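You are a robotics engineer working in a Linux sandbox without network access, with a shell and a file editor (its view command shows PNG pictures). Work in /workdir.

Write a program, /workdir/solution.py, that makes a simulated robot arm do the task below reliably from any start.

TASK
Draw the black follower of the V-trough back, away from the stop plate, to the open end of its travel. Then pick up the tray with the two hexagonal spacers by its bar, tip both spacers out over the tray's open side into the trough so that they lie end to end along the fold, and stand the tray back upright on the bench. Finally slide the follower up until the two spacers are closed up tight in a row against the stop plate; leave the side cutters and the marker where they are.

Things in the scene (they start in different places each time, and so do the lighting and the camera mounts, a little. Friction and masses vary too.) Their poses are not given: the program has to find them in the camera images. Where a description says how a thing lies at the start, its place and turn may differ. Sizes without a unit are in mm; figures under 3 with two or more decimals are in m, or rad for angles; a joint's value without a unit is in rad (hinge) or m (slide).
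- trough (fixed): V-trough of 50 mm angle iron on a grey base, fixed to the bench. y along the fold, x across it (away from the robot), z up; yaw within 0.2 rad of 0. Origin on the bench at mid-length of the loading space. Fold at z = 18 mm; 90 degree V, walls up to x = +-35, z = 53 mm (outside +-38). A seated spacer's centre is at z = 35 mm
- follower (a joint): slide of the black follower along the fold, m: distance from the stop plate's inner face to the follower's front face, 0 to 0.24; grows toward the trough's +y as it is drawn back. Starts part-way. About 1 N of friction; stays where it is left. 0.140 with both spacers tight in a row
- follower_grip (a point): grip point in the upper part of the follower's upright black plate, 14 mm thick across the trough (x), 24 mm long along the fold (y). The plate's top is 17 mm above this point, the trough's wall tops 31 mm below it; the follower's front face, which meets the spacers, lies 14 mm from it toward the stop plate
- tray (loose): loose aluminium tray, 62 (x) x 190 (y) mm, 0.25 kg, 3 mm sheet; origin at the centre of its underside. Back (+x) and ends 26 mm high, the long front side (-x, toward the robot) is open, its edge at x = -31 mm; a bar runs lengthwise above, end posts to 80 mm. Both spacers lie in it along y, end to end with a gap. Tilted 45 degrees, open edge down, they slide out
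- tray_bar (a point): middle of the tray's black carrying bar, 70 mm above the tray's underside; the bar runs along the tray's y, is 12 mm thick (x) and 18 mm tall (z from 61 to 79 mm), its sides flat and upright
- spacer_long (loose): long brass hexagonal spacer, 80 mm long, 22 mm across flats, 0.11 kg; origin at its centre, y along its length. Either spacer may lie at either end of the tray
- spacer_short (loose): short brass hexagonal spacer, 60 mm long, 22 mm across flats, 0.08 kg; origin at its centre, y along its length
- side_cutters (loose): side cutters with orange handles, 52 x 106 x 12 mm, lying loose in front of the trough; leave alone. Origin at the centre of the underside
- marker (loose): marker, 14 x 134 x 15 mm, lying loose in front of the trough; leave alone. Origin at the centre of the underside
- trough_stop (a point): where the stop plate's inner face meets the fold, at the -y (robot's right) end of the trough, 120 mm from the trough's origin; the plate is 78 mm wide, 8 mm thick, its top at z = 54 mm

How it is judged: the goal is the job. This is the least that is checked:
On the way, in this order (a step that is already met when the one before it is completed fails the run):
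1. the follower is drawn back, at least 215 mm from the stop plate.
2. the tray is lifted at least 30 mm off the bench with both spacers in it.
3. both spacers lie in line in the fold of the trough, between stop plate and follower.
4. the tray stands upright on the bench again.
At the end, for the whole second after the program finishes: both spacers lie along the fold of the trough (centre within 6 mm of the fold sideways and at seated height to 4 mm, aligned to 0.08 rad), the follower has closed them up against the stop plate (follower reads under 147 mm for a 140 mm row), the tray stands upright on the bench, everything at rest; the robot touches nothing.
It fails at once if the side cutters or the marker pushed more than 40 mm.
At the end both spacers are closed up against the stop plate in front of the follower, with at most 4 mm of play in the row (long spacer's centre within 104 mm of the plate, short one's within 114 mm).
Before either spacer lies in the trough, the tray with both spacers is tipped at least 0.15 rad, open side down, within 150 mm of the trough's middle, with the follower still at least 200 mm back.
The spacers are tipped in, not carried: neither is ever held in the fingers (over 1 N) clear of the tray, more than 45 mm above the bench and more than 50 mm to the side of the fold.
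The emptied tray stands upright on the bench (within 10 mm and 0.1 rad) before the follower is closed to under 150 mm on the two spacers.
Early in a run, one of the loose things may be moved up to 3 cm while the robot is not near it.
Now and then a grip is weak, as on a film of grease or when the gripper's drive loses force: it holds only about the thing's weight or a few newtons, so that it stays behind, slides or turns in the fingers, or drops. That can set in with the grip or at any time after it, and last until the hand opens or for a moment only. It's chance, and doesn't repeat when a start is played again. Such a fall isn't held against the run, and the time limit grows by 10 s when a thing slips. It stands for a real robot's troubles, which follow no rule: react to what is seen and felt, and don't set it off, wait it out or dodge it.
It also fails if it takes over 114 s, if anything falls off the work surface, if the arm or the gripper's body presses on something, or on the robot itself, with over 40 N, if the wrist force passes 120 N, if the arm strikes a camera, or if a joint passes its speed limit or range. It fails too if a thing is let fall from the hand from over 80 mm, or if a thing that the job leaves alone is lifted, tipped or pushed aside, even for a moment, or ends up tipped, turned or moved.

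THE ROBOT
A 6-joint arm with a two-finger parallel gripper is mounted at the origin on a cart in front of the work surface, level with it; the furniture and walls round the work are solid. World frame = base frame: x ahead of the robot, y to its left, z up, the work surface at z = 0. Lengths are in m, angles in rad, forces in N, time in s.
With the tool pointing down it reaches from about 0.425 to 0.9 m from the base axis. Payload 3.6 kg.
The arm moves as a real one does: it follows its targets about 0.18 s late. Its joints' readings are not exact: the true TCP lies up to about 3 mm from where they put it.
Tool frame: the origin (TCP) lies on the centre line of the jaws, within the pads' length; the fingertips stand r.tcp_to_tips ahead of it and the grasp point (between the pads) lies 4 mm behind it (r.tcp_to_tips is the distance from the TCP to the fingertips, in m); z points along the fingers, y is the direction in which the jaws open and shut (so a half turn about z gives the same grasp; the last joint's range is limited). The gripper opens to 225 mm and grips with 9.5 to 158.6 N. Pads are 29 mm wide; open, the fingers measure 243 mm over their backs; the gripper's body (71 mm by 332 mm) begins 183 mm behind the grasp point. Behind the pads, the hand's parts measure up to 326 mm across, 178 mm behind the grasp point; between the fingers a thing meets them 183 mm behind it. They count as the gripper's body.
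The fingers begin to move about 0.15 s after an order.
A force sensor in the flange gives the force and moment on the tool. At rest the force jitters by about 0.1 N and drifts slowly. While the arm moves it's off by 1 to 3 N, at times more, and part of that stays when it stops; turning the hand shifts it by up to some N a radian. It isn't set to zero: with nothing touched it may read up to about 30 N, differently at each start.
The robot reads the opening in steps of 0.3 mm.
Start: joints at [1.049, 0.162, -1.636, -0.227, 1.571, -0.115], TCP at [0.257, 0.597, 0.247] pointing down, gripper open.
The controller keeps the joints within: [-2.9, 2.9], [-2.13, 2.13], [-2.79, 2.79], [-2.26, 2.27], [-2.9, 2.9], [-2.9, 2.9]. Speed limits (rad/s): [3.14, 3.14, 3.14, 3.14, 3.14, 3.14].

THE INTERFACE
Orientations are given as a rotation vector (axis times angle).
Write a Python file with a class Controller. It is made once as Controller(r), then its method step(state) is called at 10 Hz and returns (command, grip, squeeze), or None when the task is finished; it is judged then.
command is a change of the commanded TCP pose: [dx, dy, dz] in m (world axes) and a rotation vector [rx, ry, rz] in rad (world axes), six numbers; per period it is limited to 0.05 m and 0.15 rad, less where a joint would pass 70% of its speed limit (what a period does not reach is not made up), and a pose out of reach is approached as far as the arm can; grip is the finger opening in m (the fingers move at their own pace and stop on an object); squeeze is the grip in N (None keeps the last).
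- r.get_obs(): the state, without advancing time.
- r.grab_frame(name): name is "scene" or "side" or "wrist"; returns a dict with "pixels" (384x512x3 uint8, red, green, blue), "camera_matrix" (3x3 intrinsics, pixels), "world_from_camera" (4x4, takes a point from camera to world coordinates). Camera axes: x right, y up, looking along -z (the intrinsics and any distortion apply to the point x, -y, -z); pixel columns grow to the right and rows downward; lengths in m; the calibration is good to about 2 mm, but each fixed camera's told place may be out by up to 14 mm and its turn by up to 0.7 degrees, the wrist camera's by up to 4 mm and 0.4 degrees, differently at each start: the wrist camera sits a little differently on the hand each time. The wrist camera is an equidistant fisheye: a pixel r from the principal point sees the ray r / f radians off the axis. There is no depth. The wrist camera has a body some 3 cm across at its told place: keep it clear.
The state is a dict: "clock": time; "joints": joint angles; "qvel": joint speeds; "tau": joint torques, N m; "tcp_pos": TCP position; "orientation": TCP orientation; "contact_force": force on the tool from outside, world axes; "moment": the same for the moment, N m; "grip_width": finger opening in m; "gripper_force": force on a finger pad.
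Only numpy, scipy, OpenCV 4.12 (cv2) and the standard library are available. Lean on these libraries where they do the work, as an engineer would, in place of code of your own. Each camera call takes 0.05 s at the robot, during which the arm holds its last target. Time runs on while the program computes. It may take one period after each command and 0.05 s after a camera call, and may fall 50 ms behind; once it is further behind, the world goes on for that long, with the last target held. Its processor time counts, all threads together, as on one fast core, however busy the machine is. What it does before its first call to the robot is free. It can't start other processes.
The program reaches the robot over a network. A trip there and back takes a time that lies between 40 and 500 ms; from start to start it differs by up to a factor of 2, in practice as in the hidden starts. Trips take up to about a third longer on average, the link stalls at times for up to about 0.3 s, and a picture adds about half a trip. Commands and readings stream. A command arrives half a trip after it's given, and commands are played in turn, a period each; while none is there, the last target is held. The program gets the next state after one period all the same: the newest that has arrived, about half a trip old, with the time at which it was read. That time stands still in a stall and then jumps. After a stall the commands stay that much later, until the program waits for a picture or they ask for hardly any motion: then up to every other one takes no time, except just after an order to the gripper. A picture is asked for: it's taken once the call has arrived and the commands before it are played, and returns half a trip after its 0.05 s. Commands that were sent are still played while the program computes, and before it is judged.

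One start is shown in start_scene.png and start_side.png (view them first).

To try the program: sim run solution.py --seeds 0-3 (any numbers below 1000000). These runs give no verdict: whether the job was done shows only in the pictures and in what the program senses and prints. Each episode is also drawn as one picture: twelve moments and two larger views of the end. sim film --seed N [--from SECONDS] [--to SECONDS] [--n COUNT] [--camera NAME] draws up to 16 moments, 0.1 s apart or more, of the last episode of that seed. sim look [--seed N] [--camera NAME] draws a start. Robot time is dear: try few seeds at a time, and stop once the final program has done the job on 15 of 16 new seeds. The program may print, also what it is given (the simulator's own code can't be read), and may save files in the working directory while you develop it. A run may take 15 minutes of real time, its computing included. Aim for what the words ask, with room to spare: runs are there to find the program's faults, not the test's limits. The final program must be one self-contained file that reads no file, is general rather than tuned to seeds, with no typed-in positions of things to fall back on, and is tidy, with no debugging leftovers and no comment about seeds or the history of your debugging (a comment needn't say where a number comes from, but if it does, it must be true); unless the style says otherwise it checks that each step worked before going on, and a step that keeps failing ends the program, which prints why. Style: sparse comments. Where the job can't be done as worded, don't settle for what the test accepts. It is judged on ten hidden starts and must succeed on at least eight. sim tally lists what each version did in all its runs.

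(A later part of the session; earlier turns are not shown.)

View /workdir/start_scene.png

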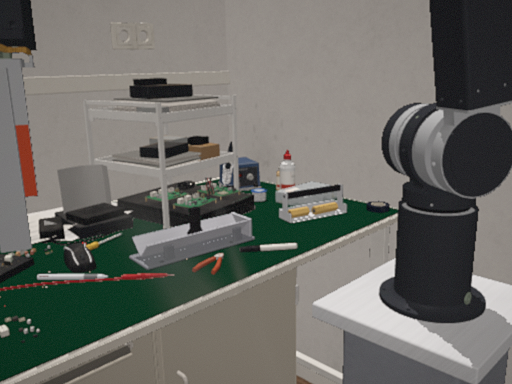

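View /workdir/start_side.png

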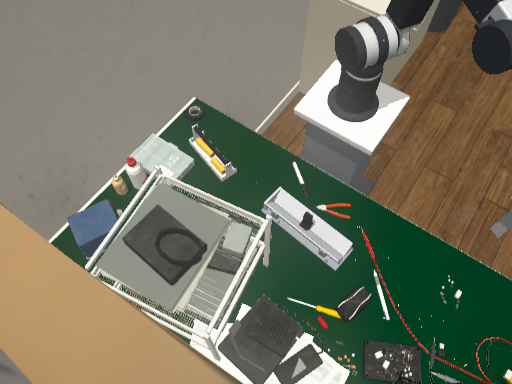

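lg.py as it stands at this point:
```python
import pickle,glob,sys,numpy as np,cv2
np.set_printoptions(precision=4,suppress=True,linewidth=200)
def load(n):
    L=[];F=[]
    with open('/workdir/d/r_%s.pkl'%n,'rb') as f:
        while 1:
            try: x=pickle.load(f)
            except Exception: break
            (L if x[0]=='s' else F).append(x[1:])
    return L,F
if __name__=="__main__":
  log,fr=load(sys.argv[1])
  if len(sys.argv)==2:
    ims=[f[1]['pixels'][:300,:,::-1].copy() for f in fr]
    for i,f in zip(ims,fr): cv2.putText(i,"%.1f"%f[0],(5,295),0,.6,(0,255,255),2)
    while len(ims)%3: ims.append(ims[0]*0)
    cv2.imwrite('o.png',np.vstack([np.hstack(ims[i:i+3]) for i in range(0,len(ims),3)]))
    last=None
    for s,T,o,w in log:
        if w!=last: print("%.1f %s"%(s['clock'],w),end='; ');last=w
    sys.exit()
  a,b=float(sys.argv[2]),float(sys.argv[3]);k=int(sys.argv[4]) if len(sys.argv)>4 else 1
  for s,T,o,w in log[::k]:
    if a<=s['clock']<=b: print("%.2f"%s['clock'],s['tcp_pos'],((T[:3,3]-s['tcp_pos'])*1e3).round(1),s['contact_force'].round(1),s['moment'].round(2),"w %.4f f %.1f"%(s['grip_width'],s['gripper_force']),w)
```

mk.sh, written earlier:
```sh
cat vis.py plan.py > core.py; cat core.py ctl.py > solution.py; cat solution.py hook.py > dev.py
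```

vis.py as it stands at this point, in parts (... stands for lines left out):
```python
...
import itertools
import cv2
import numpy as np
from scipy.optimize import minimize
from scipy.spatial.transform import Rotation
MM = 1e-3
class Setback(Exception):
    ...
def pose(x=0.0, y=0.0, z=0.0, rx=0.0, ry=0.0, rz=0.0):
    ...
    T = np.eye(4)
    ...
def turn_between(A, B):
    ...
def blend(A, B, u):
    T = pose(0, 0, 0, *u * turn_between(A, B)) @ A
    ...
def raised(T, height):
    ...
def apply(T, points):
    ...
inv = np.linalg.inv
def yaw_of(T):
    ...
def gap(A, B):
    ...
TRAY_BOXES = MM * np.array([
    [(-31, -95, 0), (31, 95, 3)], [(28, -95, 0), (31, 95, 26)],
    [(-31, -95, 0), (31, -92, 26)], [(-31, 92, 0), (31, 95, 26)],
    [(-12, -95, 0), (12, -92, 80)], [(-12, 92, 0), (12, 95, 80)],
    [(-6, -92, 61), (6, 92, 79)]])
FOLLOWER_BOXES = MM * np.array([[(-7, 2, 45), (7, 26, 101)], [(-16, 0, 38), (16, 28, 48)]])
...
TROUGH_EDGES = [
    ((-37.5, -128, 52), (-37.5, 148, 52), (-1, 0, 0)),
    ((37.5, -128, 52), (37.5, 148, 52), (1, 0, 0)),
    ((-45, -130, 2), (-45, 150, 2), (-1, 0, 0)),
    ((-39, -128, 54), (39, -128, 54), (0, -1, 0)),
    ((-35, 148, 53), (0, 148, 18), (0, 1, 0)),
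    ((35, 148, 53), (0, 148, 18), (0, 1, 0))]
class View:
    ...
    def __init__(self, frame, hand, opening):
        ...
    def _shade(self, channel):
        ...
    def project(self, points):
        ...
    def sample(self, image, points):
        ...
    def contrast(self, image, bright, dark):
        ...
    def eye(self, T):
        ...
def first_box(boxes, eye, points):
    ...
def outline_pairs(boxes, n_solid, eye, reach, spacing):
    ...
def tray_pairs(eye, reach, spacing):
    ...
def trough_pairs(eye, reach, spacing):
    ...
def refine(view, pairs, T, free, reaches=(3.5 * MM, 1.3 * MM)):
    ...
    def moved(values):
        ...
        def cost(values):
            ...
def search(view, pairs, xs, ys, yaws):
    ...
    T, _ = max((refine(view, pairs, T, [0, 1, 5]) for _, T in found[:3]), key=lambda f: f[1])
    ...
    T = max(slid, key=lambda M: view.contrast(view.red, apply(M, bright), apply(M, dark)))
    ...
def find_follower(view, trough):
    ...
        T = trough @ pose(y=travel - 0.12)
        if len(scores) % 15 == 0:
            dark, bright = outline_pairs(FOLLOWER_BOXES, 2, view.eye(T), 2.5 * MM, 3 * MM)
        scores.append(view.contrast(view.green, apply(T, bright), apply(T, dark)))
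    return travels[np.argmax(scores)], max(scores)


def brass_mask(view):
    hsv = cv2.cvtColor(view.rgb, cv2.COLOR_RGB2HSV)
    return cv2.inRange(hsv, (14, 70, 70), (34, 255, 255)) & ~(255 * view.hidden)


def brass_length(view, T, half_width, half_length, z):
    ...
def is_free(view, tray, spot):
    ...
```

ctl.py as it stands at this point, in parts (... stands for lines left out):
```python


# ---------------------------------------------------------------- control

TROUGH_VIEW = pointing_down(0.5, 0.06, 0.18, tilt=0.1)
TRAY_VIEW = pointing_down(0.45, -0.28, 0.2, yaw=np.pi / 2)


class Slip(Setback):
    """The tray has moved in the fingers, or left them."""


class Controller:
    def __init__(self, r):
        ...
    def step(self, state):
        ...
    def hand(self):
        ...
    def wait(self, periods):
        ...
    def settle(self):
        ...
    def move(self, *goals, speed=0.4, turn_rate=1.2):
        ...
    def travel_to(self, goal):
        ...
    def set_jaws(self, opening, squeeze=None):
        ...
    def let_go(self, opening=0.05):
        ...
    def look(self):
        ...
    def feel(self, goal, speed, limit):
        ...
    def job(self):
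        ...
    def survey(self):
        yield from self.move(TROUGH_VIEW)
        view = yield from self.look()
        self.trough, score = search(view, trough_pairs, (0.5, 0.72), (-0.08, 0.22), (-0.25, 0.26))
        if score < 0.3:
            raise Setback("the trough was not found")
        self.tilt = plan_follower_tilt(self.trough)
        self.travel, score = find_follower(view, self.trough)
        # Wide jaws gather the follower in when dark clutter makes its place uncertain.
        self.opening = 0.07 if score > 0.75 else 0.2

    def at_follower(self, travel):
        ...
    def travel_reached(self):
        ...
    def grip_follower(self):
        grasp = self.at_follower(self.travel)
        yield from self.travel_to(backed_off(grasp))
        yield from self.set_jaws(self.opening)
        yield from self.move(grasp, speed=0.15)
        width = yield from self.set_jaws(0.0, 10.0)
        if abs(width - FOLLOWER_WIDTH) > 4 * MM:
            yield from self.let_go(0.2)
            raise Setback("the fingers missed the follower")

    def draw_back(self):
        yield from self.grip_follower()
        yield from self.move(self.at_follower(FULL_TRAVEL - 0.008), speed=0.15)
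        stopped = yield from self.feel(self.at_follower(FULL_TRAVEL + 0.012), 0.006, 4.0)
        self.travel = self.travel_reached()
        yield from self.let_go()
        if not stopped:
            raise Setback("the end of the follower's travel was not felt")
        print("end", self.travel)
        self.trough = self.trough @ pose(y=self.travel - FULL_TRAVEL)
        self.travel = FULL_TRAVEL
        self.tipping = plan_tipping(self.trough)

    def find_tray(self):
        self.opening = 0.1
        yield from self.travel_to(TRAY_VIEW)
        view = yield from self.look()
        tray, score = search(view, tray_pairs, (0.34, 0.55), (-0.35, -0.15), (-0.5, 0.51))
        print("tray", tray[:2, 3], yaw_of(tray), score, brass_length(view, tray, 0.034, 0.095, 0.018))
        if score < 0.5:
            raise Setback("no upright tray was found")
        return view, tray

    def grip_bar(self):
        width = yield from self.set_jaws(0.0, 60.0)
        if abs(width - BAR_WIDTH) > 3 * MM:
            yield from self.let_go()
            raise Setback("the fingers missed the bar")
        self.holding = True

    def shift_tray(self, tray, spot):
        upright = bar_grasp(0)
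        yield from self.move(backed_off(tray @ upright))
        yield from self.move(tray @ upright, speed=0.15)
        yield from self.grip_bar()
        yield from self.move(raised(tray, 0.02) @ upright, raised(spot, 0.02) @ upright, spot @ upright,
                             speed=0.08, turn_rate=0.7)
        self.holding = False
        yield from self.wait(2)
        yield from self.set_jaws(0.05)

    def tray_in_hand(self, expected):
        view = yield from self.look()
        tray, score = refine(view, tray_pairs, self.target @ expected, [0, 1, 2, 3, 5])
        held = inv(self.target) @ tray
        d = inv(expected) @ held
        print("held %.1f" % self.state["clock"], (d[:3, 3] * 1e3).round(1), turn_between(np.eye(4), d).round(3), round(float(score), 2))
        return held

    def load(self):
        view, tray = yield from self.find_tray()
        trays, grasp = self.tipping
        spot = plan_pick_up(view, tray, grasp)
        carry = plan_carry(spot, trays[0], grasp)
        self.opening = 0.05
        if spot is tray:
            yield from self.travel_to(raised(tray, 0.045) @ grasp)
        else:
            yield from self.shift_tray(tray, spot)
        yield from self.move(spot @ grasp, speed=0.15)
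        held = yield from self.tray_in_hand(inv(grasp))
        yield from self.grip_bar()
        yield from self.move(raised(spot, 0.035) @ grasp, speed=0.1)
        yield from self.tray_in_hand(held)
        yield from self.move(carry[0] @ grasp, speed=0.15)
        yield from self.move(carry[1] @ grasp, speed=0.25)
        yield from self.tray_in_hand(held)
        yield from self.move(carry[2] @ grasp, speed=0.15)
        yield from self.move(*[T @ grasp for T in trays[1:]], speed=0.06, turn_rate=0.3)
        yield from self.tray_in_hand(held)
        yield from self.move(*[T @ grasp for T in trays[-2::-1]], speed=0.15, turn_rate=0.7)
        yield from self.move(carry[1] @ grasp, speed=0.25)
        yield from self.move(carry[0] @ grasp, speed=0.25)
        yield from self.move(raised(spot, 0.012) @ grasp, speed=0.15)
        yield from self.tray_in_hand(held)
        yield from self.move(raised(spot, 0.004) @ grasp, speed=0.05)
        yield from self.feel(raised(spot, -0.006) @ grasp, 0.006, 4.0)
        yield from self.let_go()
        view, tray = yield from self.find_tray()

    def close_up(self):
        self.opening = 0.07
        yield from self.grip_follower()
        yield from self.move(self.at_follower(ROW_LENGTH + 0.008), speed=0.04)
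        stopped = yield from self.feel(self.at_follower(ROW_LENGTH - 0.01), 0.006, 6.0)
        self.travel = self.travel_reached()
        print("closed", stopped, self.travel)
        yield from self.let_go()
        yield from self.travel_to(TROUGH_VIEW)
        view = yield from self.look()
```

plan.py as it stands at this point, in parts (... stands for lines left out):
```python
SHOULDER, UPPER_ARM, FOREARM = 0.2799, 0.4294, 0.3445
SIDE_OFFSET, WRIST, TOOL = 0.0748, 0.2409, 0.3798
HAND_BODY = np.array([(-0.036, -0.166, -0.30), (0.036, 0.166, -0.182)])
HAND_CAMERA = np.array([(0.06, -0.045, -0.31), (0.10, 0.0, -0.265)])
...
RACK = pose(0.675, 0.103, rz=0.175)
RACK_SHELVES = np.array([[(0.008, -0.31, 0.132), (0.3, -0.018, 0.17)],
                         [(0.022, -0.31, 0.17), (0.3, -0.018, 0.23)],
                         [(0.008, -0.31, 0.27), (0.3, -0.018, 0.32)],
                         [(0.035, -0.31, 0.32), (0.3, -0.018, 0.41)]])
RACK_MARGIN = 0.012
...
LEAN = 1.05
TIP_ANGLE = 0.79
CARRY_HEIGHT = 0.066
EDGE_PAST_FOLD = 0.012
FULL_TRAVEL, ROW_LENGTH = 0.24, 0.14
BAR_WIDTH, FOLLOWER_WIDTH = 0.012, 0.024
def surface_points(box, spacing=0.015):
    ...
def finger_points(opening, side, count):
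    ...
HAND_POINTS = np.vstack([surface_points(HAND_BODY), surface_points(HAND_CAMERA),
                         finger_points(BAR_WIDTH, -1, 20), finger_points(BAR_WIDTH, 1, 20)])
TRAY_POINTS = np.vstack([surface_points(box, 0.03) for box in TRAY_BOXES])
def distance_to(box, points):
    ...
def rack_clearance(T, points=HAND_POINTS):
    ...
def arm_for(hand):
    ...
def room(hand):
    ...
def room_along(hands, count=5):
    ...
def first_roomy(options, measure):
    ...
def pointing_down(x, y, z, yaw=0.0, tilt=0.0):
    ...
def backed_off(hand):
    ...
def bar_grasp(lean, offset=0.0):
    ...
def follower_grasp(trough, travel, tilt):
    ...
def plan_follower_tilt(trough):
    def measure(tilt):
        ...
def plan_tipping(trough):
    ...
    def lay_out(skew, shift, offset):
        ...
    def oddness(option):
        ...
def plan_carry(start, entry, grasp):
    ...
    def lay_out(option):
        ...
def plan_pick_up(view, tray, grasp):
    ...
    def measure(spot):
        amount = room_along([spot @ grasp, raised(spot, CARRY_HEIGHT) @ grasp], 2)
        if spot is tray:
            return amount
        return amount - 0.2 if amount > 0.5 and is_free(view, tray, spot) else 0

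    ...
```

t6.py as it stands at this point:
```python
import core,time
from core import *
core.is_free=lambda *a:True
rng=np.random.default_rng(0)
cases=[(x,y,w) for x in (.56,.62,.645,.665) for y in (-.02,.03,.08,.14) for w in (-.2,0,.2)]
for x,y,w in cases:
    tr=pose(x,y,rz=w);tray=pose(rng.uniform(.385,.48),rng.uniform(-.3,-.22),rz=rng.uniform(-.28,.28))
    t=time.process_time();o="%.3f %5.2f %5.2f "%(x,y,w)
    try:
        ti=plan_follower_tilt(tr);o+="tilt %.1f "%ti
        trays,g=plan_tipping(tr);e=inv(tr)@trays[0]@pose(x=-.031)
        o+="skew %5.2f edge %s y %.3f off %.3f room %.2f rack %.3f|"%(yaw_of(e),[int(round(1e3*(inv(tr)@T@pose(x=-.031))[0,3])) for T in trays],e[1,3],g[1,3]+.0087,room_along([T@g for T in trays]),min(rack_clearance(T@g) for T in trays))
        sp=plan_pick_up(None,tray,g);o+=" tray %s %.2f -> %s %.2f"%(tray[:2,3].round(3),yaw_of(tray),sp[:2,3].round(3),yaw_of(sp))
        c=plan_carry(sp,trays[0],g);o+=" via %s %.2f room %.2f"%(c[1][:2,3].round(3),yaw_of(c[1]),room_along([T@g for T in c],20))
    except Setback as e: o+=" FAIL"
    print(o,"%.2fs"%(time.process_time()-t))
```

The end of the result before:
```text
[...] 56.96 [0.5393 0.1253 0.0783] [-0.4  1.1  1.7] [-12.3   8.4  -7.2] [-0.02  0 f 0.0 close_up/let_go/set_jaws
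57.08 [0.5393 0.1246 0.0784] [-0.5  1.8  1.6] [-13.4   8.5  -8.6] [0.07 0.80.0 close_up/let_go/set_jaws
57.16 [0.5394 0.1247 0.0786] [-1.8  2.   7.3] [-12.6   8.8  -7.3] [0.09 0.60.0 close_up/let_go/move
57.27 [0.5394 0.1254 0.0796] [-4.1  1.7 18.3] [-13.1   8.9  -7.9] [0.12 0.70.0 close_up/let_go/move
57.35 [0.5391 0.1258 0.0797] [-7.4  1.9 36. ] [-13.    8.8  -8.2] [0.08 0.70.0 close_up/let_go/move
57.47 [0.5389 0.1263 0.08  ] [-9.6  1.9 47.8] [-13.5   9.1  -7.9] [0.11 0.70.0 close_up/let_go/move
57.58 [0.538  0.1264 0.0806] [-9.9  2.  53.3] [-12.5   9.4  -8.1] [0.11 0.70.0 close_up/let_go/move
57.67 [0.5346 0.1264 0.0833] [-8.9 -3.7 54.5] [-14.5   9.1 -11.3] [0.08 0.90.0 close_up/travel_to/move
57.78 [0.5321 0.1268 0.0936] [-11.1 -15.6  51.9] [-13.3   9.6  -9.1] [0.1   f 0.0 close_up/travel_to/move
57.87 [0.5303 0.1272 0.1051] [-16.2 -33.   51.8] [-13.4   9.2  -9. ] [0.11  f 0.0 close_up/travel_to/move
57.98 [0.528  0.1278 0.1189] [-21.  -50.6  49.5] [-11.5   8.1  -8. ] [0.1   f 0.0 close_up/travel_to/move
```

```bash
cd /workdir; python3 - <<'E'
from lg import *
from core import *
log,fr=load('1377')
for a,b,k in ((2.9,3.2,1),(4.9,5.4,2),(7.4,9.6,5),(12.2,13.7,1),(24.5,25.6,4),(41.5,42,3),(49.9,51.2,1),(54.1,54.5,2),(56.1,57.4,2)):
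  print()
  for s,T,o,w in [l for l in log if a<=l[0]['clock']<=b][::k]:
    print("%.2f"%s['clock'],((s['joints']-arm_for(T)[0])*1e3).round(1),s['tau'].round(1),s['contact_force'].round(1),s['moment'].round(2),round(s['grip_width'],4))
E
```

```text

3.02 [  0.6 -18.2  55.1  99.    6.8 -46.6] [-13.    0.1  22.4 -18.4   1.7  -1.9] [-12.6   8.1  -7.3] [-0.04  0.41  0.12] 0.1
3.12 [ -0.5 -41.4 105.8 198.3  14.7 -92.6] [-13.    0.1  22.4 -18.4   1.8  -1.8] [-12.5   8.3  -7.4] [-0.04  0.41  0.15] 0.1

4.92 [ 1.8 -2.4  0.5  1.7  0.   1.1] [ -2.5  -7.3  11.5 -18.7  -1.9   0.8] [-13.1   9.1  -7.8] [0.12 0.76 0.12] 0.0521
5.12 [ 1.9 -1.4  0.2  0.3 -0.1  1.1] [ -6.2  -6.9  11.4 -18.7  -1.9   0.6] [-12.6  13.8  -7. ] [0.96 0.6  0.28] 0.0252
5.33 [ 1.9 -1.3  0.2  0.1 -0.3  1. ] [-10.2  -5.9  11.1 -18.5  -2.    0.6] [-15.2   8.8  -5.2] [0.01 1.27 0.08] 0.0241

7.42 [ -7.7  -1.9  -8.8 -11.   -4.8  -4.9] [ 17.  -14.6  37.5  -2.    0.1   2. ] [-1.3  5.3 -7.7] [-0.99 -3.27  0.15] 0.0238
7.92 [ -5.9  -1.   -7.  -10.   -5.2  -3. ] [ 17.5 -14.3  37.8  -2.    0.1   2. ] [-1.3  4.9 -7.5] [-1.02 -3.17  0.16] 0.0238
8.43 [ -5.9  -1.   -7.  -10.   -5.2  -2.9] [ 17.5 -14.3  37.8  -2.    0.1   2. ] [-1.4  5.2 -7.2] [-1.02 -3.14  0.14] 0.0238
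8.93 [ -5.9  -0.9  -7.  -10.   -5.2  -2.9] [ 17.5 -14.3  37.8  -2.    0.1   2. ] [-1.4  5.  -7.3] [-1.   -3.16  0.14] 0.0238
9.43 [-5.9 -0.9 -7.  -9.9 -5.2 -2.9] [ 17.5 -14.3  37.8  -2.    0.1   2. ] [-1.5  5.  -7.3] [-1.   -3.15  0.13] 0.0238

12.20 [-11.4  -4.1 -12.6 -12.9  -4.4  -8.3] [ 17.7 -15.1  38.1  -2.    0.2   2. ] [-1.3  5.  -7.1] [-1.02 -3.19  0.15] 0.0238
12.33 [-11.1  -3.9 -12.3 -12.7  -4.5  -8.1] [ 17.7 -15.1  38.1  -2.    0.2   2. ] [-1.2  4.7 -7.3] [-1.02 -3.16  0.14] 0.0238
12.42 [-11.3  -4.  -12.6 -12.8  -4.9  -8.2] [ 18.1 -14.5  38.7  -2.2   0.6   2. ] [-3.6  3.4 -4.9] [-1.57 -2.51 -0.  ] 0.0238
12.53 [ 3.8  4.6  2.6 -4.5 -8.8  6.8] [ 18.8 -12.8  39.9  -2.5   1.3   2. ] [-8.9  0.2 -0. ] [-2.71 -1.26 -0.29] 0.0241
12.60 [ 4.3  4.7  3.  -3.9 -9.7  7.5] [ 19.2 -12.   40.5  -2.7   1.7   1.9] [-11.2  -1.5   2.3] [-3.3  -0.58 -0.45] 0.0241
12.72 [  5.3   5.2   3.8  -3.1 -11.1   8.8] [ 19.9 -10.6  41.6  -3.1   2.3   1.9] [-15.4  -4.1   6. ] [-4.35  0.59 -0.79] 0.0241
12.82 [  6.1   5.6   4.5  -2.4 -12.4   9.9] [20.5 -9.6 42.6 -3.4  2.9  1.8] [-18.6  -6.5   9.4] [-5.2   1.49 -1.07] 0.0241
12.93 [  6.4   5.6   4.7  -2.2 -12.8  10.3] [ -9.3 -32.1  26.1  -6.6   3.3   0.6] [-19.9  -6.1  10.4] [-5.2   1.75 -1.09] 0.0241
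13.03 [  4.3   5.7   4.7  -2.2 -10.1  10.2] [-13.1 -52.3   9.3 -11.3   2.   -1.7] [-20.3   6.    8.8] [-1.09  2.27 -0.15] 0.0241
13.13 [ 2.2  5.8  2.2 -2.1 -7.1  7.9] [-12.7 -61.1  13.7 -12.6   1.4  -1.9] [-13.3   8.   -7.8] [0.05 0.72 0.11] 0.0305
13.22 [ 1.4  5.8  0.9 -2.1 -4.9  5. ] [-12.9 -75.7  13.5 -11.4   1.3  -1.8] [-13.1   8.3  -7.9] [0.1  0.75 0.1 ] 0.0418
13.32 [  0.1  21.8  -4.1 -24.1  -3.1   2.1] [-13.  -73.1  13.4  -9.9   1.3  -1.9] [-12.6   8.8  -8.2] [0.11 0.75 0.09] 0.049
13.43 [ -2.2  53.8 -14.4 -68.4  -1.8  -1. ] [-13.  -72.6  13.3  -8.4   1.3  -1.9] [-12.6   8.8  -8.3] [0.11 0.78 0.11] 0.0499
13.53 [  -5.6  101.   -32.1 -135.1   -0.6   -4.9] [-13.  -72.4  13.3  -6.8   1.3  -1.8] [-13.2   8.4  -7.7] [0.09 0.77 0.11] 0.0499
13.62 [  -8.   131.   -45.3 -179.5    0.2   -7.5] [-13.  -72.5  13.4  -5.3   1.3  -1.8] [-13.4   8.5  -8.1] [0.1  0.76 0.09] 0.0499

24.58 [ 0.1 -2.4  0.   1.5  1.2 -0.4] [ 13.  -23.8  33.8  -3.7  -5.7   1.8] [-9.  11.6 -8.2] [ 3.14 -0.9   0.09] 0.0501
24.98 [ 0.1 -2.3  0.3  2.   1.  -0.4] [ 13.  -23.8  33.8  -3.7  -5.8   1.8] [-8.6 11.6 -8.5] [ 3.16 -0.96  0.16] 0.031
25.38 [ 0.2  4.5 -0.5 -5.5  0.7 -0.5] [ 13.  -23.7  33.9  -3.6  -5.6   1.9] [-9.5 12.1 -8. ] [ 3.26 -0.64 -0.08] 0.0116

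41.54 [ 0.2 -2.8  0.3  2.6  0.9 -0.5] [-12.9 -25.1   4.8 -17.5  -6.5  -1.7] [ -9.   11.4 -10.5] [ 3.95 -1.14  0.08] 0.0116
41.83 [ 0.1 -4.1  0.5  4.   0.9 -0.5] [-12.8 -24.8   4.8 -17.5  -6.5  -1.7] [ -8.8  11.2 -10.3] [ 3.93 -1.13  0.07] 0.0116

49.97 [  6.8 -75.   30.6  99.7  -0.6   5.8] [ -4.2 -13.5  15.4 -19.9  -1.9   0.8] [-13.    8.2  -8.4] [0.1  0.77 0.1 ] 0.0701
50.08 [  6.8 -44.3  20.1  58.9  -0.6   5.9] [-11.8 -16.9  15.2 -19.5  -1.7   0.1] [-12.9   8.4  -8.2] [0.09 0.78 0.1 ] 0.0701
50.17 [  6.3 -22.4  12.7  30.   -0.6   5.8] [-13.3 -18.7  14.2 -19.   -1.7  -0.8] [-12.4   9.9  -8.5] [0.13 0.73 0.12] 0.0701
50.27 [ 4.7 -9.1  6.8 12.3 -0.6  5.8] [-12.8 -20.4  14.6 -18.8  -1.7  -1.8] [-12.6   8.6  -8.2] [0.1  0.77 0.12] 0.0701
50.37 [ 3.2 -3.8  3.7  5.1 -0.6  4.7] [-12.8 -18.8  14.  -18.7  -1.7  -1.8] [-13.4   9.   -7.6] [0.11 0.8  0.12] 0.0654
50.48 [ 2.1 -1.8  2.1  1.8 -0.6  2.9] [-12.9 -17.7  13.6 -18.7  -1.7  -1.9] [-13.    9.2  -7.9] [0.11 0.8  0.09] 0.0521
50.58 [ 1.4 -1.3  1.4  0.9 -0.6  2.1] [-12.9 -17.3  13.5 -18.7  -1.7  -1.9] [-13.2   9.4  -7.7] [0.11 0.78 0.12] 0.0388
50.68 [ 1.  -1.   0.8  0.6 -1.5  1.6] [-13.  -16.7  14.2 -18.8  -0.7  -1.9] [-20.3  -1.2  -2.4] [-4.77  3.14 -1.11] 0.0241
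50.77 [ 0.8 -1.   0.6  0.5 -2.1  1.6] [-13.1 -16.2  13.8 -18.9  -0.9  -1.9] [-18.8   9.   -1.3] [-0.07  2.16  0.01] 0.0238
50.86 [ 2.4 -0.1  2.1  1.3 -2.3  3.1] [-13.1 -16.2  13.8 -18.9  -0.9  -2. ] [-18.7   9.   -1.4] [-0.03  2.13  0.01] 0.0238
50.97 [ 5.6  1.6  5.3  3.  -2.9  6.3] [-13.1 -16.2  13.8 -18.9  -0.9  -2. ] [-18.5   9.   -1.3] [-0.05  2.13  0.02] 0.0238
51.07 [10.4  4.3 10.   5.4 -3.8 11. ] [-13.1 -16.2  13.8 -18.9  -0.9  -1.9] [-18.7   8.8  -1.4] [-0.06  2.14  0.  ] 0.0238
51.17 [16.7  7.9 16.1  8.7 -4.9 17.4] [-13.1 -16.2  13.8 -18.9  -0.9  -1.9] [-18.7   9.   -1.3] [-0.04  2.14  0.  ] 0.0238

54.17 [ 2.2  6.2  2.3 -1.8 -4.2  2.1] [-15.6 -56.7   7.8 -15.1   0.5  -1.8] [-20.6  11.7   9.9] [0.84 1.89 0.22] 0.0238
54.38 [ 2.6  6.4  2.6 -1.7 -4.3  2.6] [-15.7 -56.8   7.8 -15.1   0.5  -1.8] [-20.5  12.2   9.6] [0.83 1.88 0.21] 0.0238

56.17 [ 7.9  8.4  5.7 -0.3 -4.5  7.6] [-16.5 -57.4   7.3 -15.   -0.1  -1.8] [-17.7  14.    7. ] [1.51 1.16 0.41] 0.0238
56.37 [ 0.   5.6  1.2 -2.9 -0.5 -0.4] [-18.  -59.5   5.9 -14.6  -1.3  -1.8] [-10.8  18.1   0.9] [ 2.91 -0.61  0.76] 0.0238
56.57 [-1.9  5.1  0.2 -3.8  2.2 -2.8] [-19.5 -61.5   4.7 -14.2  -2.6  -1.8] [-4.9 22.1 -5.2] [ 4.32 -2.3   1.1 ] 0.0238
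56.77 [-3.3  4.7 -0.5 -4.4  4.1 -4.3] [ -8.1 -56.5   7.9 -13.4  -3.4  -1.4] [-0.8 24.3 -8.6] [ 5.02 -3.35  1.26] 0.0241
56.96 [-3.4  4.8 -0.6 -4.3  1.8 -4.3] [  5.3 -48.9  14.7 -11.7  -1.9   0.1] [-12.3   8.4  -7.2] [-0.02  0.68  0.11] 0.0277
57.16 [ -3.9  25.   -5.9 -30.3  -0.   -5.1] [ 13.3 -66.   17.   -6.   -2.    1.9] [-12.6   8.8  -7.3] [0.09 0.67 0.11] 0.0485
57.35 [  -5.7  119.7  -38.1 -158.4    0.5   -6.2] [ 12.9 -65.2  19.3  -5.3  -2.    1.9] [-13.    8.8  -8.2] [0.08 0.75 0.11] 0.0499
```

```bash
cd /workdir; python3 - <<'E'
s=open('vis.py').read()
s=s.replace('''def brass_mask''','''def find_screw(view, tray):
    """Offset (x, z) of the dark screw head on the tray's +y post from where `tray` puts it, or None."""
    offsets = MM * np.array([(x, 0, z) for x in np.arange(-12, 12, 0.5) for z in np.arange(-30, 20, 0.5)])
    ring = MM * np.array([(np.cos(a), 0, np.sin(a)) for a in np.arange(12) * np.pi / 6])
    centres = offsets[:, None] + (0, 0.096, 0.07)
    scores = view.contrast(view.red, apply(tray, centres + 6.5 * ring), apply(tray, centres + 3.5 * ring))
    print("   screw", (offsets[scores.argmax(), ::2] * 1e3).round(1), scores.max().round(2))
    return offsets[scores.argmax(), ::2] if scores.max() > 0.5 else None


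def brass_mask''')
open('vis.py','w').write(s)
c=open('ctl.py').read()
c=c.replace("pointing_down(0.5, 0.06, 0.18, tilt=0.1)","pointing_down(0.48, 0.06, 0.19, tilt=0.1)").replace("(0.45, -0.28, 0.2,","(0.45, -0.31, 0.2,")
c=c.replace("(0.5, 0.72), (-0.08, 0.22)","(0.48, 0.72), (-0.08, 0.22)").replace("(-0.35, -0.15)","(-0.4, -0.15)")
c=c.replace('''            raise Setback("the fingers missed the follower")
''','''            raise Setback("the fingers missed the follower")
        # Clamped, the follower would bind the arm to its slide; with a little play it is only pushed.
        self.opening = width + 2 * PLAY
        yield from self.wait(2)
''').replace("TROUGH_VIEW =","PLAY = 0.001\nTROUGH_VIEW =",1)
c=c.replace("FULL_TRAVEL - 0.008), speed=0.15)","FULL_TRAVEL - 0.009), speed=0.15)")
c=c.replace('''self.travel = self.travel_reached()
        yield from self.let_go()
        if not stopped''','''self.travel = self.travel_reached() - PLAY
        yield from self.let_go()
        if not stopped''').replace('''self.travel = self.travel_reached()
        print''','''self.travel = self.travel_reached() + PLAY
        print''')
a=c.index("        tray, score = refine(view, tray_pairs, self.target");b=c.index("    def load(")
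c=c[:a]+"        find_screw(view, self.target @ expected)\n        return expected\n\n"+c[b:]
c=c.replace('''    def grip_bar(self):
        width = yield from self.set_jaws(0.0, 60.0)''','''    def grip_bar(self, squeeze):
        width = yield from self.set_jaws(0.0, squeeze)''').replace('''        yield from self.grip_bar()
        yield from self.move(raised(tray, 0.02) @ upright, raised(spot, 0.02)''','''        yield from self.grip_bar(20.0)
        yield from self.move(raised(tray, 0.008) @ upright, raised(spot, 0.008)''').replace("self.grip_bar()","self.grip_bar(60.0)")
open('ctl.py','w').write(c)
p=open('plan.py').read()
p=p.replace("if amount > 0.5 and is_free(view, tray, spot) else 0","if amount > 0.5 and all(is_free(view, tray, blend(tray, spot, u)) for u in (0.5, 1)) else 0")
open('plan.py','w').write(p)
t=open('t6.py').read().replace("(.56,.62,.645,.665)","(.52,.54)").replace("rng.uniform(-.3,-.22)","rng.uniform(-.36,-.22)")
open('t6.py','w').write(t)
E
sh mk.sh; python3 t6.py; sim run dev.py --seeds 0,9,2,3 | grep -v drawn
```

```text
0.520 -0.02 -0.20 tilt 0.2 skew  0.04 edge [12, 12, 12, 12, 12] y 0.012 off 0.015 room 1.20 rack 0.014| tray [ 0.446 -0.322] -0.26 -> [ 0.446 -0.322] -0.30 via [0.46  0.002] -0.16 room 1.04 0.15s
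0.520 -0.02  0.00 tilt 0.2 skew -0.00 edge [12, 12, 12, 12, 12] y 0.000 off 0.000 room 1.83 rack 0.022| tray [ 0.387 -0.246] 0.23 -> [ 0.387 -0.246] -0.20 via [ 0.5  -0.02] -0.00 room 1.66 0.06s
0.520 -0.02  0.20 tilt 0.2 skew -0.08 edge [12, 12, 12, 12, 12] y 0.011 off 0.015 room 1.05 rack 0.072| tray [ 0.443 -0.258] 0.02 -> [ 0.443 -0.258] -0.15 via [ 0.5   -0.003] 0.12 room 1.24 0.10s
0.520  0.03 -0.20 tilt 0.2 skew -0.00 edge [12, 12, 12, 12, 12] y -0.000 off 0.000 room 2.48 rack 0.030| tray [ 0.474 -0.246] -0.28 -> [ 0.474 -0.246] -0.20 via [0.46  0.042] -0.10 room 1.01 0.12s
0.520  0.03  0.00 tilt 0.2 skew -0.00 edge [12, 12, 12, 12, 12] y 0.000 off 0.000 room 3.06 rack 0.071| tray [ 0.466 -0.355] 0.13 -> [ 0.466 -0.335] -0.35 via [0.46 0.03] -0.00 room 1.35 0.15s
0.520  0.03  0.20 tilt 0.2 skew -0.04 edge [12, 12, 12, 12, 12] y -0.000 off 0.000 room 1.15 rack 0.102| tray [ 0.402 -0.239] 0.02 -> [ 0.402 -0.239] -0.15 via [0.5   0.037] 0.16 room 1.33 0.06s
0.520  0.08 -0.20 tilt 0.2 skew -0.00 edge [12, 12, 12, 12, 12] y -0.000 off 0.000 room 6.20 rack 0.079| tray [ 0.413 -0.301] -0.26 -> [ 0.413 -0.301] -0.26 via [0.5   0.084] -0.20 room 0.99 0.05s
0.520  0.08  0.00 tilt 0.2 skew -0.00 edge [12, 12, 12, 12, 12] y 0.000 off 0.000 room 4.25 rack 0.115| tray [ 0.397 -0.266] 0.08 -> [ 0.397 -0.266] -0.25 via [0.5  0.08] -0.00 room 1.68 0.06s
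0.520  0.08  0.20 tilt 0.2 skew  0.00 edge [12, 12, 12, 12, 12] y 0.000 off 0.000 room 1.81 rack 0.116| tray [ 0.443 -0.306] 0.28 -> [ 0.443 -0.306] -0.30 via [0.5   0.088] 0.20 room 1.37 0.06s
0.520  0.14 -0.20 tilt 0.2 skew -0.00 edge [12, 12, 12, 12, 12] y -0.000 off 0.000 room 5.73 rack 0.124| tray [ 0.478 -0.264] 0.08 -> [ 0.478 -0.264] -0.20 via [0.44  0.156] -0.10 room 1.10 0.17s
0.520  0.14  0.00 tilt 0.2 skew -0.00 edge [12, 12, 12, 12, 12] y 0.000 off 0.000 room 5.64 rack 0.123| tray [ 0.45  -0.306] -0.20 -> [ 0.45  -0.306] -0.30 via [0.5  0.14] 0.10 room 1.21 0.07s
0.520  0.14  0.20 tilt 0.2 skew  0.00 edge [12, 12, 12, 12, 12] y 0.000 off 0.000 room 3.27 rack 0.123| tray [ 0.454 -0.286] -0.11 -> [ 0.454 -0.286] -0.25 via [0.5   0.148] 0.20 room 1.31 0.07s
0.540 -0.02 -0.20 tilt 0.2 skew  0.04 edge [8, 12, 12, 12, 12] y 0.012 off 0.015 room 1.02 rack 0.012| tray [ 0.431 -0.235] 0.24 -> [ 0.431 -0.235] -0.10 via [ 0.5   -0.001] -0.16 room 1.02 0.17s
0.540 -0.02  0.00 tilt 0.2 skew -0.00 edge [12, 12, 12, 12, 12] y 0.000 off 0.000 room 1.54 rack 0.019| tray [ 0.419 -0.28 ] -0.10 -> [ 0.419 -0.28 ] -0.25 via [ 0.5  -0.02] -0.00 room 1.38 0.07s
0.540 -0.02  0.20 tilt 0.2 skew -0.08 edge [12, 12, 12, 12, 12] y -0.001 off 0.000 room 0.98 rack 0.042| tray [ 0.441 -0.313] -0.06 -> [ 0.441 -0.313] -0.30 via [ 0.5   -0.015] 0.12 room 1.23 0.10s
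0.540  0.03 -0.20 tilt 0.2 skew -0.00 edge [12, 12, 12, 12, 12] y -0.000 off 0.000 room 2.19 rack 0.026| tray [ 0.47  -0.328] 0.07 -> [ 0.47  -0.308] -0.30 via [0.44 0.05] -0.10 room 1.37 0.29s
0.540  0.03  0.00 tilt 0.2 skew -0.00 edge [12, 12, 12, 12, 12] y 0.000 off 0.000 room 3.19 rack 0.068| tray [ 0.393 -0.243] 0.16 -> [ 0.393 -0.243] -0.20 via [0.5  0.03] -0.00 room 1.74 0.07s
0.540  0.03  0.20 tilt 0.2 skew  0.00 edge [12, 12, 12, 12, 12] y 0.000 off 0.000 room 1.06 rack 0.102| tray [ 0.408 -0.237] -0.25 -> [ 0.408 -0.237] -0.25 via [0.5   0.038] 0.20 room 2.45 0.05s
0.540  0.08 -0.20 tilt 0.2 skew -0.00 edge [12, 12, 12, 12, 12] y -0.000 off 0.000 room 6.29 rack 0.076| tray [ 0.417 -0.339] -0.03 -> [ 0.417 -0.319] -0.35 via [0.46  0.096] -0.20 room 1.53 0.15s
0.540  0.08  0.00 tilt 0.2 skew -0.00 edge [12, 12, 12, 12, 12] y 0.000 off 0.000 room 4.37 rack 0.095| tray [ 0.461 -0.328] -0.25 -> [ 0.461 -0.328] -0.35 via [0.46 0.08] -0.00 room 1.31 0.10s
0.540  0.08  0.20 tilt 0.2 skew  0.00 edge [12, 12, 12, 12, 12] y 0.000 off 0.000 room 1.94 rack 0.096| tray [ 0.423 -0.332] -0.23 -> [ 0.423 -0.332] -0.35 via [0.5   0.088] 0.20 room 1.27 0.07s
0.540  0.14 -0.20 tilt 0.2 skew -0.00 edge [12, 12, 12, 12, 12] y -0.000 off 0.000 room 5.85 rack 0.105| tray [ 0.44  -0.318] 0.10 -> [ 0.44  -0.318] -0.35 via [0.46  0.156] -0.20 room 0.61 0.10s
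0.540  0.14  0.00 tilt 0.2 skew -0.00 edge [12, 12, 12, 12, 12] y 0.000 off 0.000 room 5.76 rack 0.104| tray [ 0.404 -0.228] -0.08 -> [ 0.404 -0.228] -0.15 via [0.5  0.14] -0.00 room 1.62 0.06s
0.540  0.14  0.20 tilt 0.2 skew  0.00 edge [12, 12, 12, 12, 12] y 0.000 off 0.000 room 3.32 rack 0.104| tray [ 0.395 -0.272] 0.24 -> [ 0.395 -0.272] -0.25 via [0.5   0.148] 0.20 room 1.52 0.07s
seed 0: ran (61.46 s, 1.21 s of it while the program computed)
  peaks (forces smoothed over 0.04 s; joint_speed as a share of its limit): {'wrist_N': 25.12, 'joint_speed': 0.46}
  printed:
    log 5539
    end 0.23544588507923203
    trough [0.639 0.076] -0.18 tilt 0.2 skew -0.00 off 0.015 [-5, 10, 12, 12, 12]
    tray [ 0.46125651 -0.29622018] 0.004632614374999967 0.9234472513198853 0.14400000000000002
       screw [2.5 1. ] 0.8
       screw [1. 0.] 0.58
       screw [1.5 1. ] 0.56
       screw [1. 1.] 0.59
       screw [1. 1.] 0.56
    tray [ 0.46218233 -0.29779102] -0.24064430619550845 0.9309059977531433 0.0
    closed True 0.14000548857380146
    Done: the spacers are closed up against the stop plate.
seed 9: ran (53.38 s, 1.4 s of it while the program computed)
  peaks (forces smoothed over 0.04 s; joint_speed as a share of its limit): {'wrist_N': 18.36, 'joint_speed': 0.48}
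  printed:
    log 549
    end 0.23017665568799733
    trough [ 0.664 -0.02 ] 0.12 tilt 0.2 skew 0.00 off 0.000 [-23, -4, 7, 12, 12]
    tray [ 0.47335384 -0.2558493 ] -0.20985003053342602 0.8531347513198853 0.14100000000000001
       screw [ 1.  -0.5] 0.74
       screw [ 1.5 -0.5] 0.76
       screw [2. 1.] 0.76
       screw [ 2.5 -0.5] 0.76
       screw [ 1.5 -0.5] 0.75
    tray [ 0.47520707 -0.25703731] -0.20364581930896383 0.8479002118110657 0.0
    closed True 0.14015693016653777
    Done: the spacers are closed up against the stop plate.
seed 2: ran (59.32 s, 1.27 s of it while the program computed)
  peaks (forces smoothed over 0.04 s; joint_speed as a share of its limit): {'wrist_N': 20.81, 'joint_speed': 0.47}
  printed:
    log 1145
    end 0.23812795276326332
    trough [0.566 0.028] -0.16 tilt 0.2 skew 0.00 off 0.000 [12, 12, 12, 12, 12]
    tray [ 0.47314391 -0.25883856] -0.011475677459080607 0.9338158369064331 0.14100000000000001
       screw [3.  1.5] 0.86
       screw [1. 1.] 0.85
       screw [1.5 1.5] 0.82
       screw [1. 1.] 0.85
       screw [1.  1.5] 0.85
    tray [ 0.47512132 -0.26078514] -0.19734185376883595 0.9434525370597839 0.0
    closed True 0.13998779306204734
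    Done: the spacers are closed up against the stop plate.
seed 3: ran (55.3 s, 1.18 s of it while the program computed)
  peaks (forces smoothed over 0.04 s; joint_speed as a share of its limit): {'wrist_N': 17.23, 'joint_speed': 0.47}
  printed:
    log 9580
    end 0.23726585893363933
    trough [ 0.587 -0.004] 0.04 tilt 0.2 skew 0.00 off 0.000 [12, 12, 12, 12, 12]
    tray [ 0.45488761 -0.22792269] 0.19924838644254714 0.9072858095169067 0.14
       screw [ 1.  -0.5] 0.8
       screw [ 0. -1.] 0.79
       screw [0.5 0. ] 0.79
       screw [ 0.5 -1. ] 0.81
       screw [ 0.  -0.5] 0.8
    tray [ 0.45386831 -0.22976789] -0.1439045359599405 0.9152217507362366 0.0
    closed True 0.13997981506158388
    Done: the spacers are closed up against the stop plate.
4 run
```

```bash
cd /workdir; cat > slide.py <<'E'
from lg import *
from core import *
for n in sys.argv[1:]:
    log,fr=load(n);o=[];mx=0
    for s,T,_,w in log:
        H=pose(*s['tcp_pos'],*s['orientation']);t=np.arcsin(H[2,1])
        if w.startswith('load') and s['gripper_force']>30 and t>0.1 and t>mx+.005:
            mx=t;o.append("%.2f:%.2f"%(t,s['moment']@H[:3,1]))
    print(n,' '.join(o))
E
python3 slide.py 1377 5539 549 1145 9580; python3 lg.py 549 >/dev/null
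```

View /workdir/o.png

```text
1377 0.12:4.66 0.13:4.65 0.14:4.65 0.15:4.64 0.16:4.71 0.17:4.47 0.19:4.68 0.21:4.61 0.24:4.54 0.27:4.47 0.30:3.95 0.32:3.89 0.36:3.85 0.38:3.84 0.41:3.78 0.44:3.72 0.48:3.69 0.50:3.63 0.53:3.57 0.56:3.53 0.59:3.46 0.62:3.40 0.65:3.32 0.68:3.28 0.70:3.17 0.74:3.10 0.76:3.03 0.78:3.00 0.79:2.93
5539 0.10:5.86 0.11:5.87 0.13:5.86 0.14:5.86 0.15:5.85 0.16:5.76 0.18:5.97 0.20:5.84 0.23:5.76 0.26:5.72 0.29:5.72 0.32:5.23 0.35:4.82 0.37:4.79 0.41:4.74 0.43:4.68 0.46:4.61 0.49:4.59 0.52:4.54 0.54:4.45 0.57:4.39 0.60:4.28 0.64:4.21 0.66:4.15 0.70:4.05 0.72:3.96 0.74:3.89 0.79:3.76
549 0.11:4.78 0.12:4.76 0.13:4.77 0.14:4.75 0.15:4.76 0.16:4.87 0.17:4.67 0.19:4.71 0.21:4.73 0.23:4.64 0.27:4.20 0.30:3.91 0.32:3.92 0.35:3.89 0.38:3.85 0.41:3.81 0.44:3.78 0.47:3.73 0.49:3.65 0.53:3.60 0.55:3.54 0.58:3.48 0.61:3.41 0.64:3.36 0.67:3.27 0.70:3.18 0.72:3.10 0.75:3.03 0.77:2.98 0.78:2.92 0.79:2.90
1145 0.11:4.43 0.12:4.34 0.14:4.33 0.15:4.33 0.15:4.34 0.17:4.20 0.19:4.39 0.21:4.31 0.24:4.26 0.27:3.85 0.30:3.60 0.33:3.58 0.36:3.53 0.39:3.51 0.42:3.45 0.44:3.40 0.47:3.39 0.50:3.31 0.53:3.26 0.56:3.19 0.59:3.12 0.62:3.07 0.65:3.02 0.68:2.94 0.70:2.89 0.73:2.80 0.76:2.72 0.77:2.69 0.79:2.66
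9580 0.11:4.46 0.12:4.45 0.14:4.45 0.14:4.45 0.15:4.56 0.17:4.17 0.18:4.39 0.20:4.39 0.22:4.42 0.25:4.36 0.27:4.32 0.30:4.28 0.34:3.68 0.37:3.62 0.40:3.59 0.43:3.56 0.46:3.37 0.49:3.39 0.52:3.36 0.55:3.29 0.57:3.24 0.60:3.17 0.64:3.12 0.66:3.04 0.69:2.99 0.72:2.91 0.75:2.86 0.77:2.78 0.78:2.75 0.79:2.73
```

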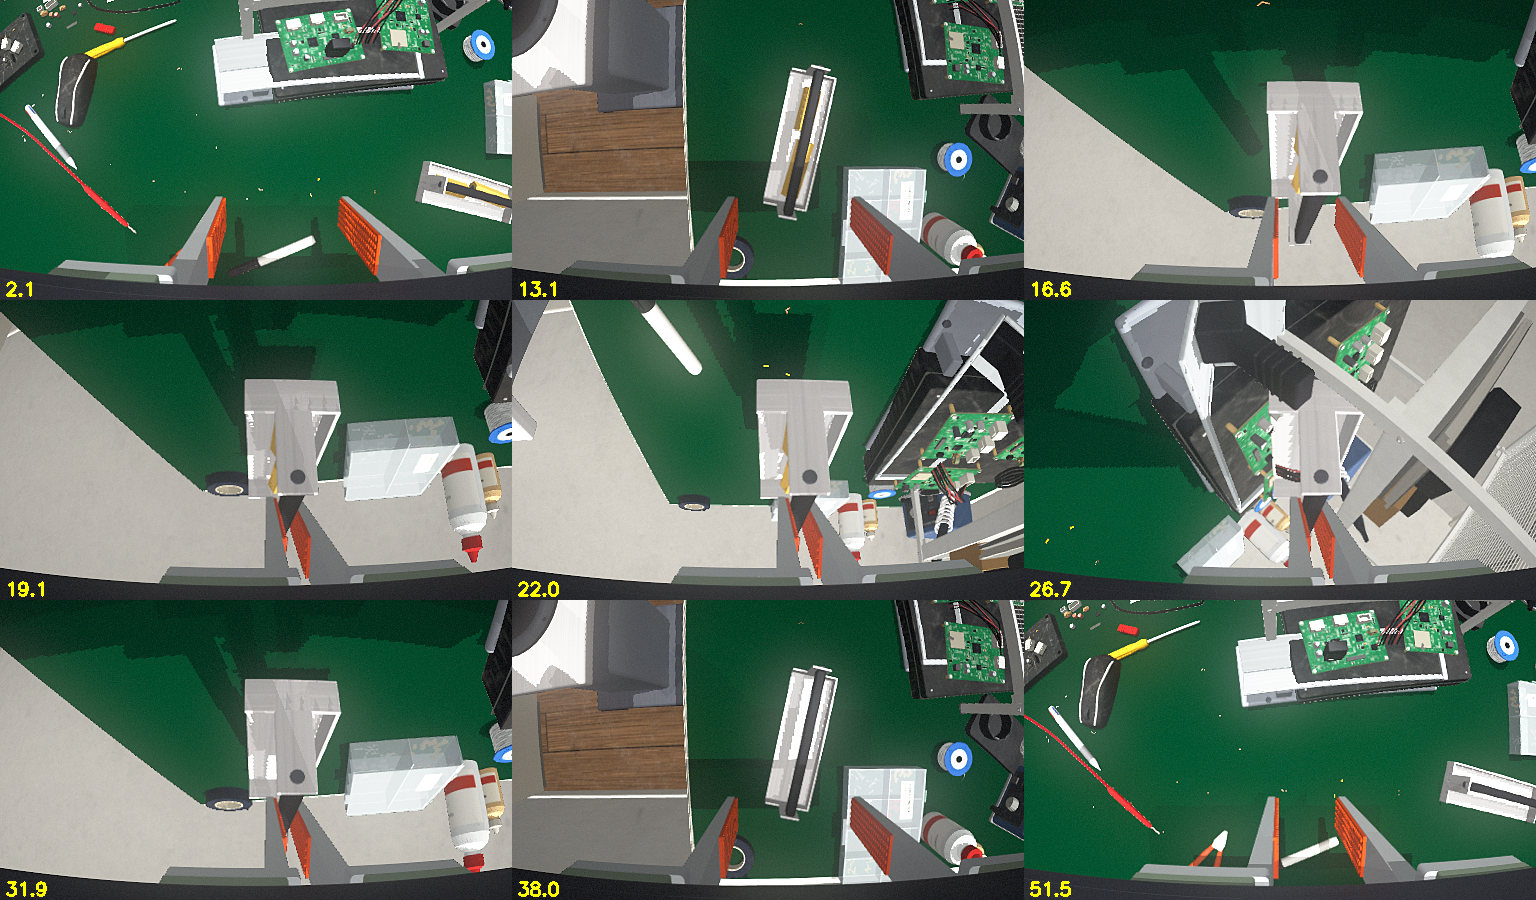

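```bash
cd /workdir; cat > drop.py <<'E'

_D=Controller
class Controller(_D):
    # dev only: loosen the jaws for a moment at a chosen phase
    t0=None
    def step(s,st):
        out=super().step(st)
        if out is None or s.tipping is None: return out
        key=min(SCEN,key=lambda k:abs(k[0]-s.trough[0,3])+abs(k[1]-s.trough[1,3]));kind,val,n=SCEN[key]
        tilt=np.arcsin(s.target[2,1]);s.mx=max(getattr(s,'mx',0),tilt if s.holding else 0)
        if s.t0 is None and s.holding and s.squeeze>30:
            if (kind=='tilt' and tilt>val) or (kind=='y' and s.target[1,3]>val) or (kind=='back' and s.mx>.7 and tilt<val) or (kind=='yback' and s.mx>.7 and s.target[1,3]<val) or (kind=='z' and s.target[2,3]>val):
                s.t0=0;print('EMULATED SLIP',kind,val,round(st['clock'],1))
        if s.t0 is not None and s.t0<n:
            s.t0+=1;return out[0],0.0125,out[2]
        return out
E
cat > drop_stop.py <<'E'
_E=Controller
class Controller(_E):
    def job(s):
        yield from s.survey(); yield from s.draw_back()
        try: yield from s.load()
        except Slip as e:
            print(e,s.state['clock']); s.holding=False
            yield from s.look()
            yield from s.let_go(); yield from s.move(backed_off(s.target)); s.opening=0.1
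            yield from s.travel_to(TROUGH_VIEW); yield from s.look()
E
(cat dev.py; echo "SCEN={(.535,.093):('tilt',.14,4),(.566,.028):('tilt',.4,4),(.587,0):('tilt',.75,4),(.639,.076):('y',-.02,4)}"; cat drop.py drop_stop.py) > dev2.py; sim run dev2.py --seeds 11,2,3,0 | grep -v -e screw
```

```text
seed 11: ran (42.56 s, 1.64 s of it while the program computed)
  peaks (forces smoothed over 0.04 s; joint_speed as a share of its limit): {'wrist_N': 53.38, 'joint_speed': 0.47}
  printed:
    log 1377
    end 0.24036400183633805
    trough [0.535 0.093] -0.18 tilt 0.2 skew 0.00 off 0.000 [12, 12, 12, 12, 12]
    tray [ 0.45444668 -0.35099706] 0.24730489518331422 0.7417488694190979 0.15
    EMULATED SLIP tilt 0.14 29.3
    the tray fell from the fingers 35.675
seed 2: ran (45.5 s, 1.18 s of it while the program computed)
  peaks (forces smoothed over 0.04 s; joint_speed as a share of its limit): {'wrist_N': 19.64, 'joint_speed': 0.47}
  printed:
    log 1145
    end 0.23799507632052896
    trough [0.566 0.028] -0.16 tilt 0.2 skew 0.00 off 0.000 [12, 12, 12, 12, 12]
    tray [ 0.47313304 -0.25868947] -0.011396637954490479 0.9343565106391907 0.14100000000000001
    EMULATED SLIP tilt 0.4 29.7
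    tray [ 0.47486995 -0.26037528] -0.20186470946483237 0.9434693455696106 0.0
seed 3: ran (42.53 s, 1.34 s of it while the program computed)
  peaks (forces smoothed over 0.04 s; joint_speed as a share of its limit): {'wrist_N': 12.83, 'joint_speed': 0.47}
  printed:
    log 9580
    end 0.23719910869716665
    trough [ 0.587 -0.004] 0.04 tilt 0.2 skew 0.00 off 0.000 [12, 12, 12, 12, 12]
    tray [ 0.45486756 -0.22795645] 0.19873748769282076 0.9078639149665833 0.14
    EMULATED SLIP tilt 0.75 28.8
    tray [ 0.45390757 -0.22825644] -0.14415739797775312 0.9158580303192139 0.0
seed 0: ran (35.7 s, 1.18 s of it while the program computed)
  peaks (forces smoothed over 0.04 s; joint_speed as a share of its limit): {'wrist_N': 23.9, 'joint_speed': 0.46}
  printed:
    log 5539
    end 0.23543017954311718
    trough [0.639 0.076] -0.18 tilt 0.2 skew -0.00 off 0.015 [-5, 10, 12, 12, 12]
    tray [ 0.46137057 -0.2961451 ] 0.003445939065631782 0.9234676957130432 0.14300000000000002
    EMULATED SLIP y -0.02 26.3
    the tray fell from the fingers 28.2917
seed 0 drawn, picture: /workdir/pics/film_26_0.png
seed 2 drawn, picture: /workdir/pics/film_26_2.png
seed 3 drawn, picture: /workdir/pics/film_26_3.png
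seed 11 drawn, picture: /workdir/pics/film_26_11.png
4 run
```

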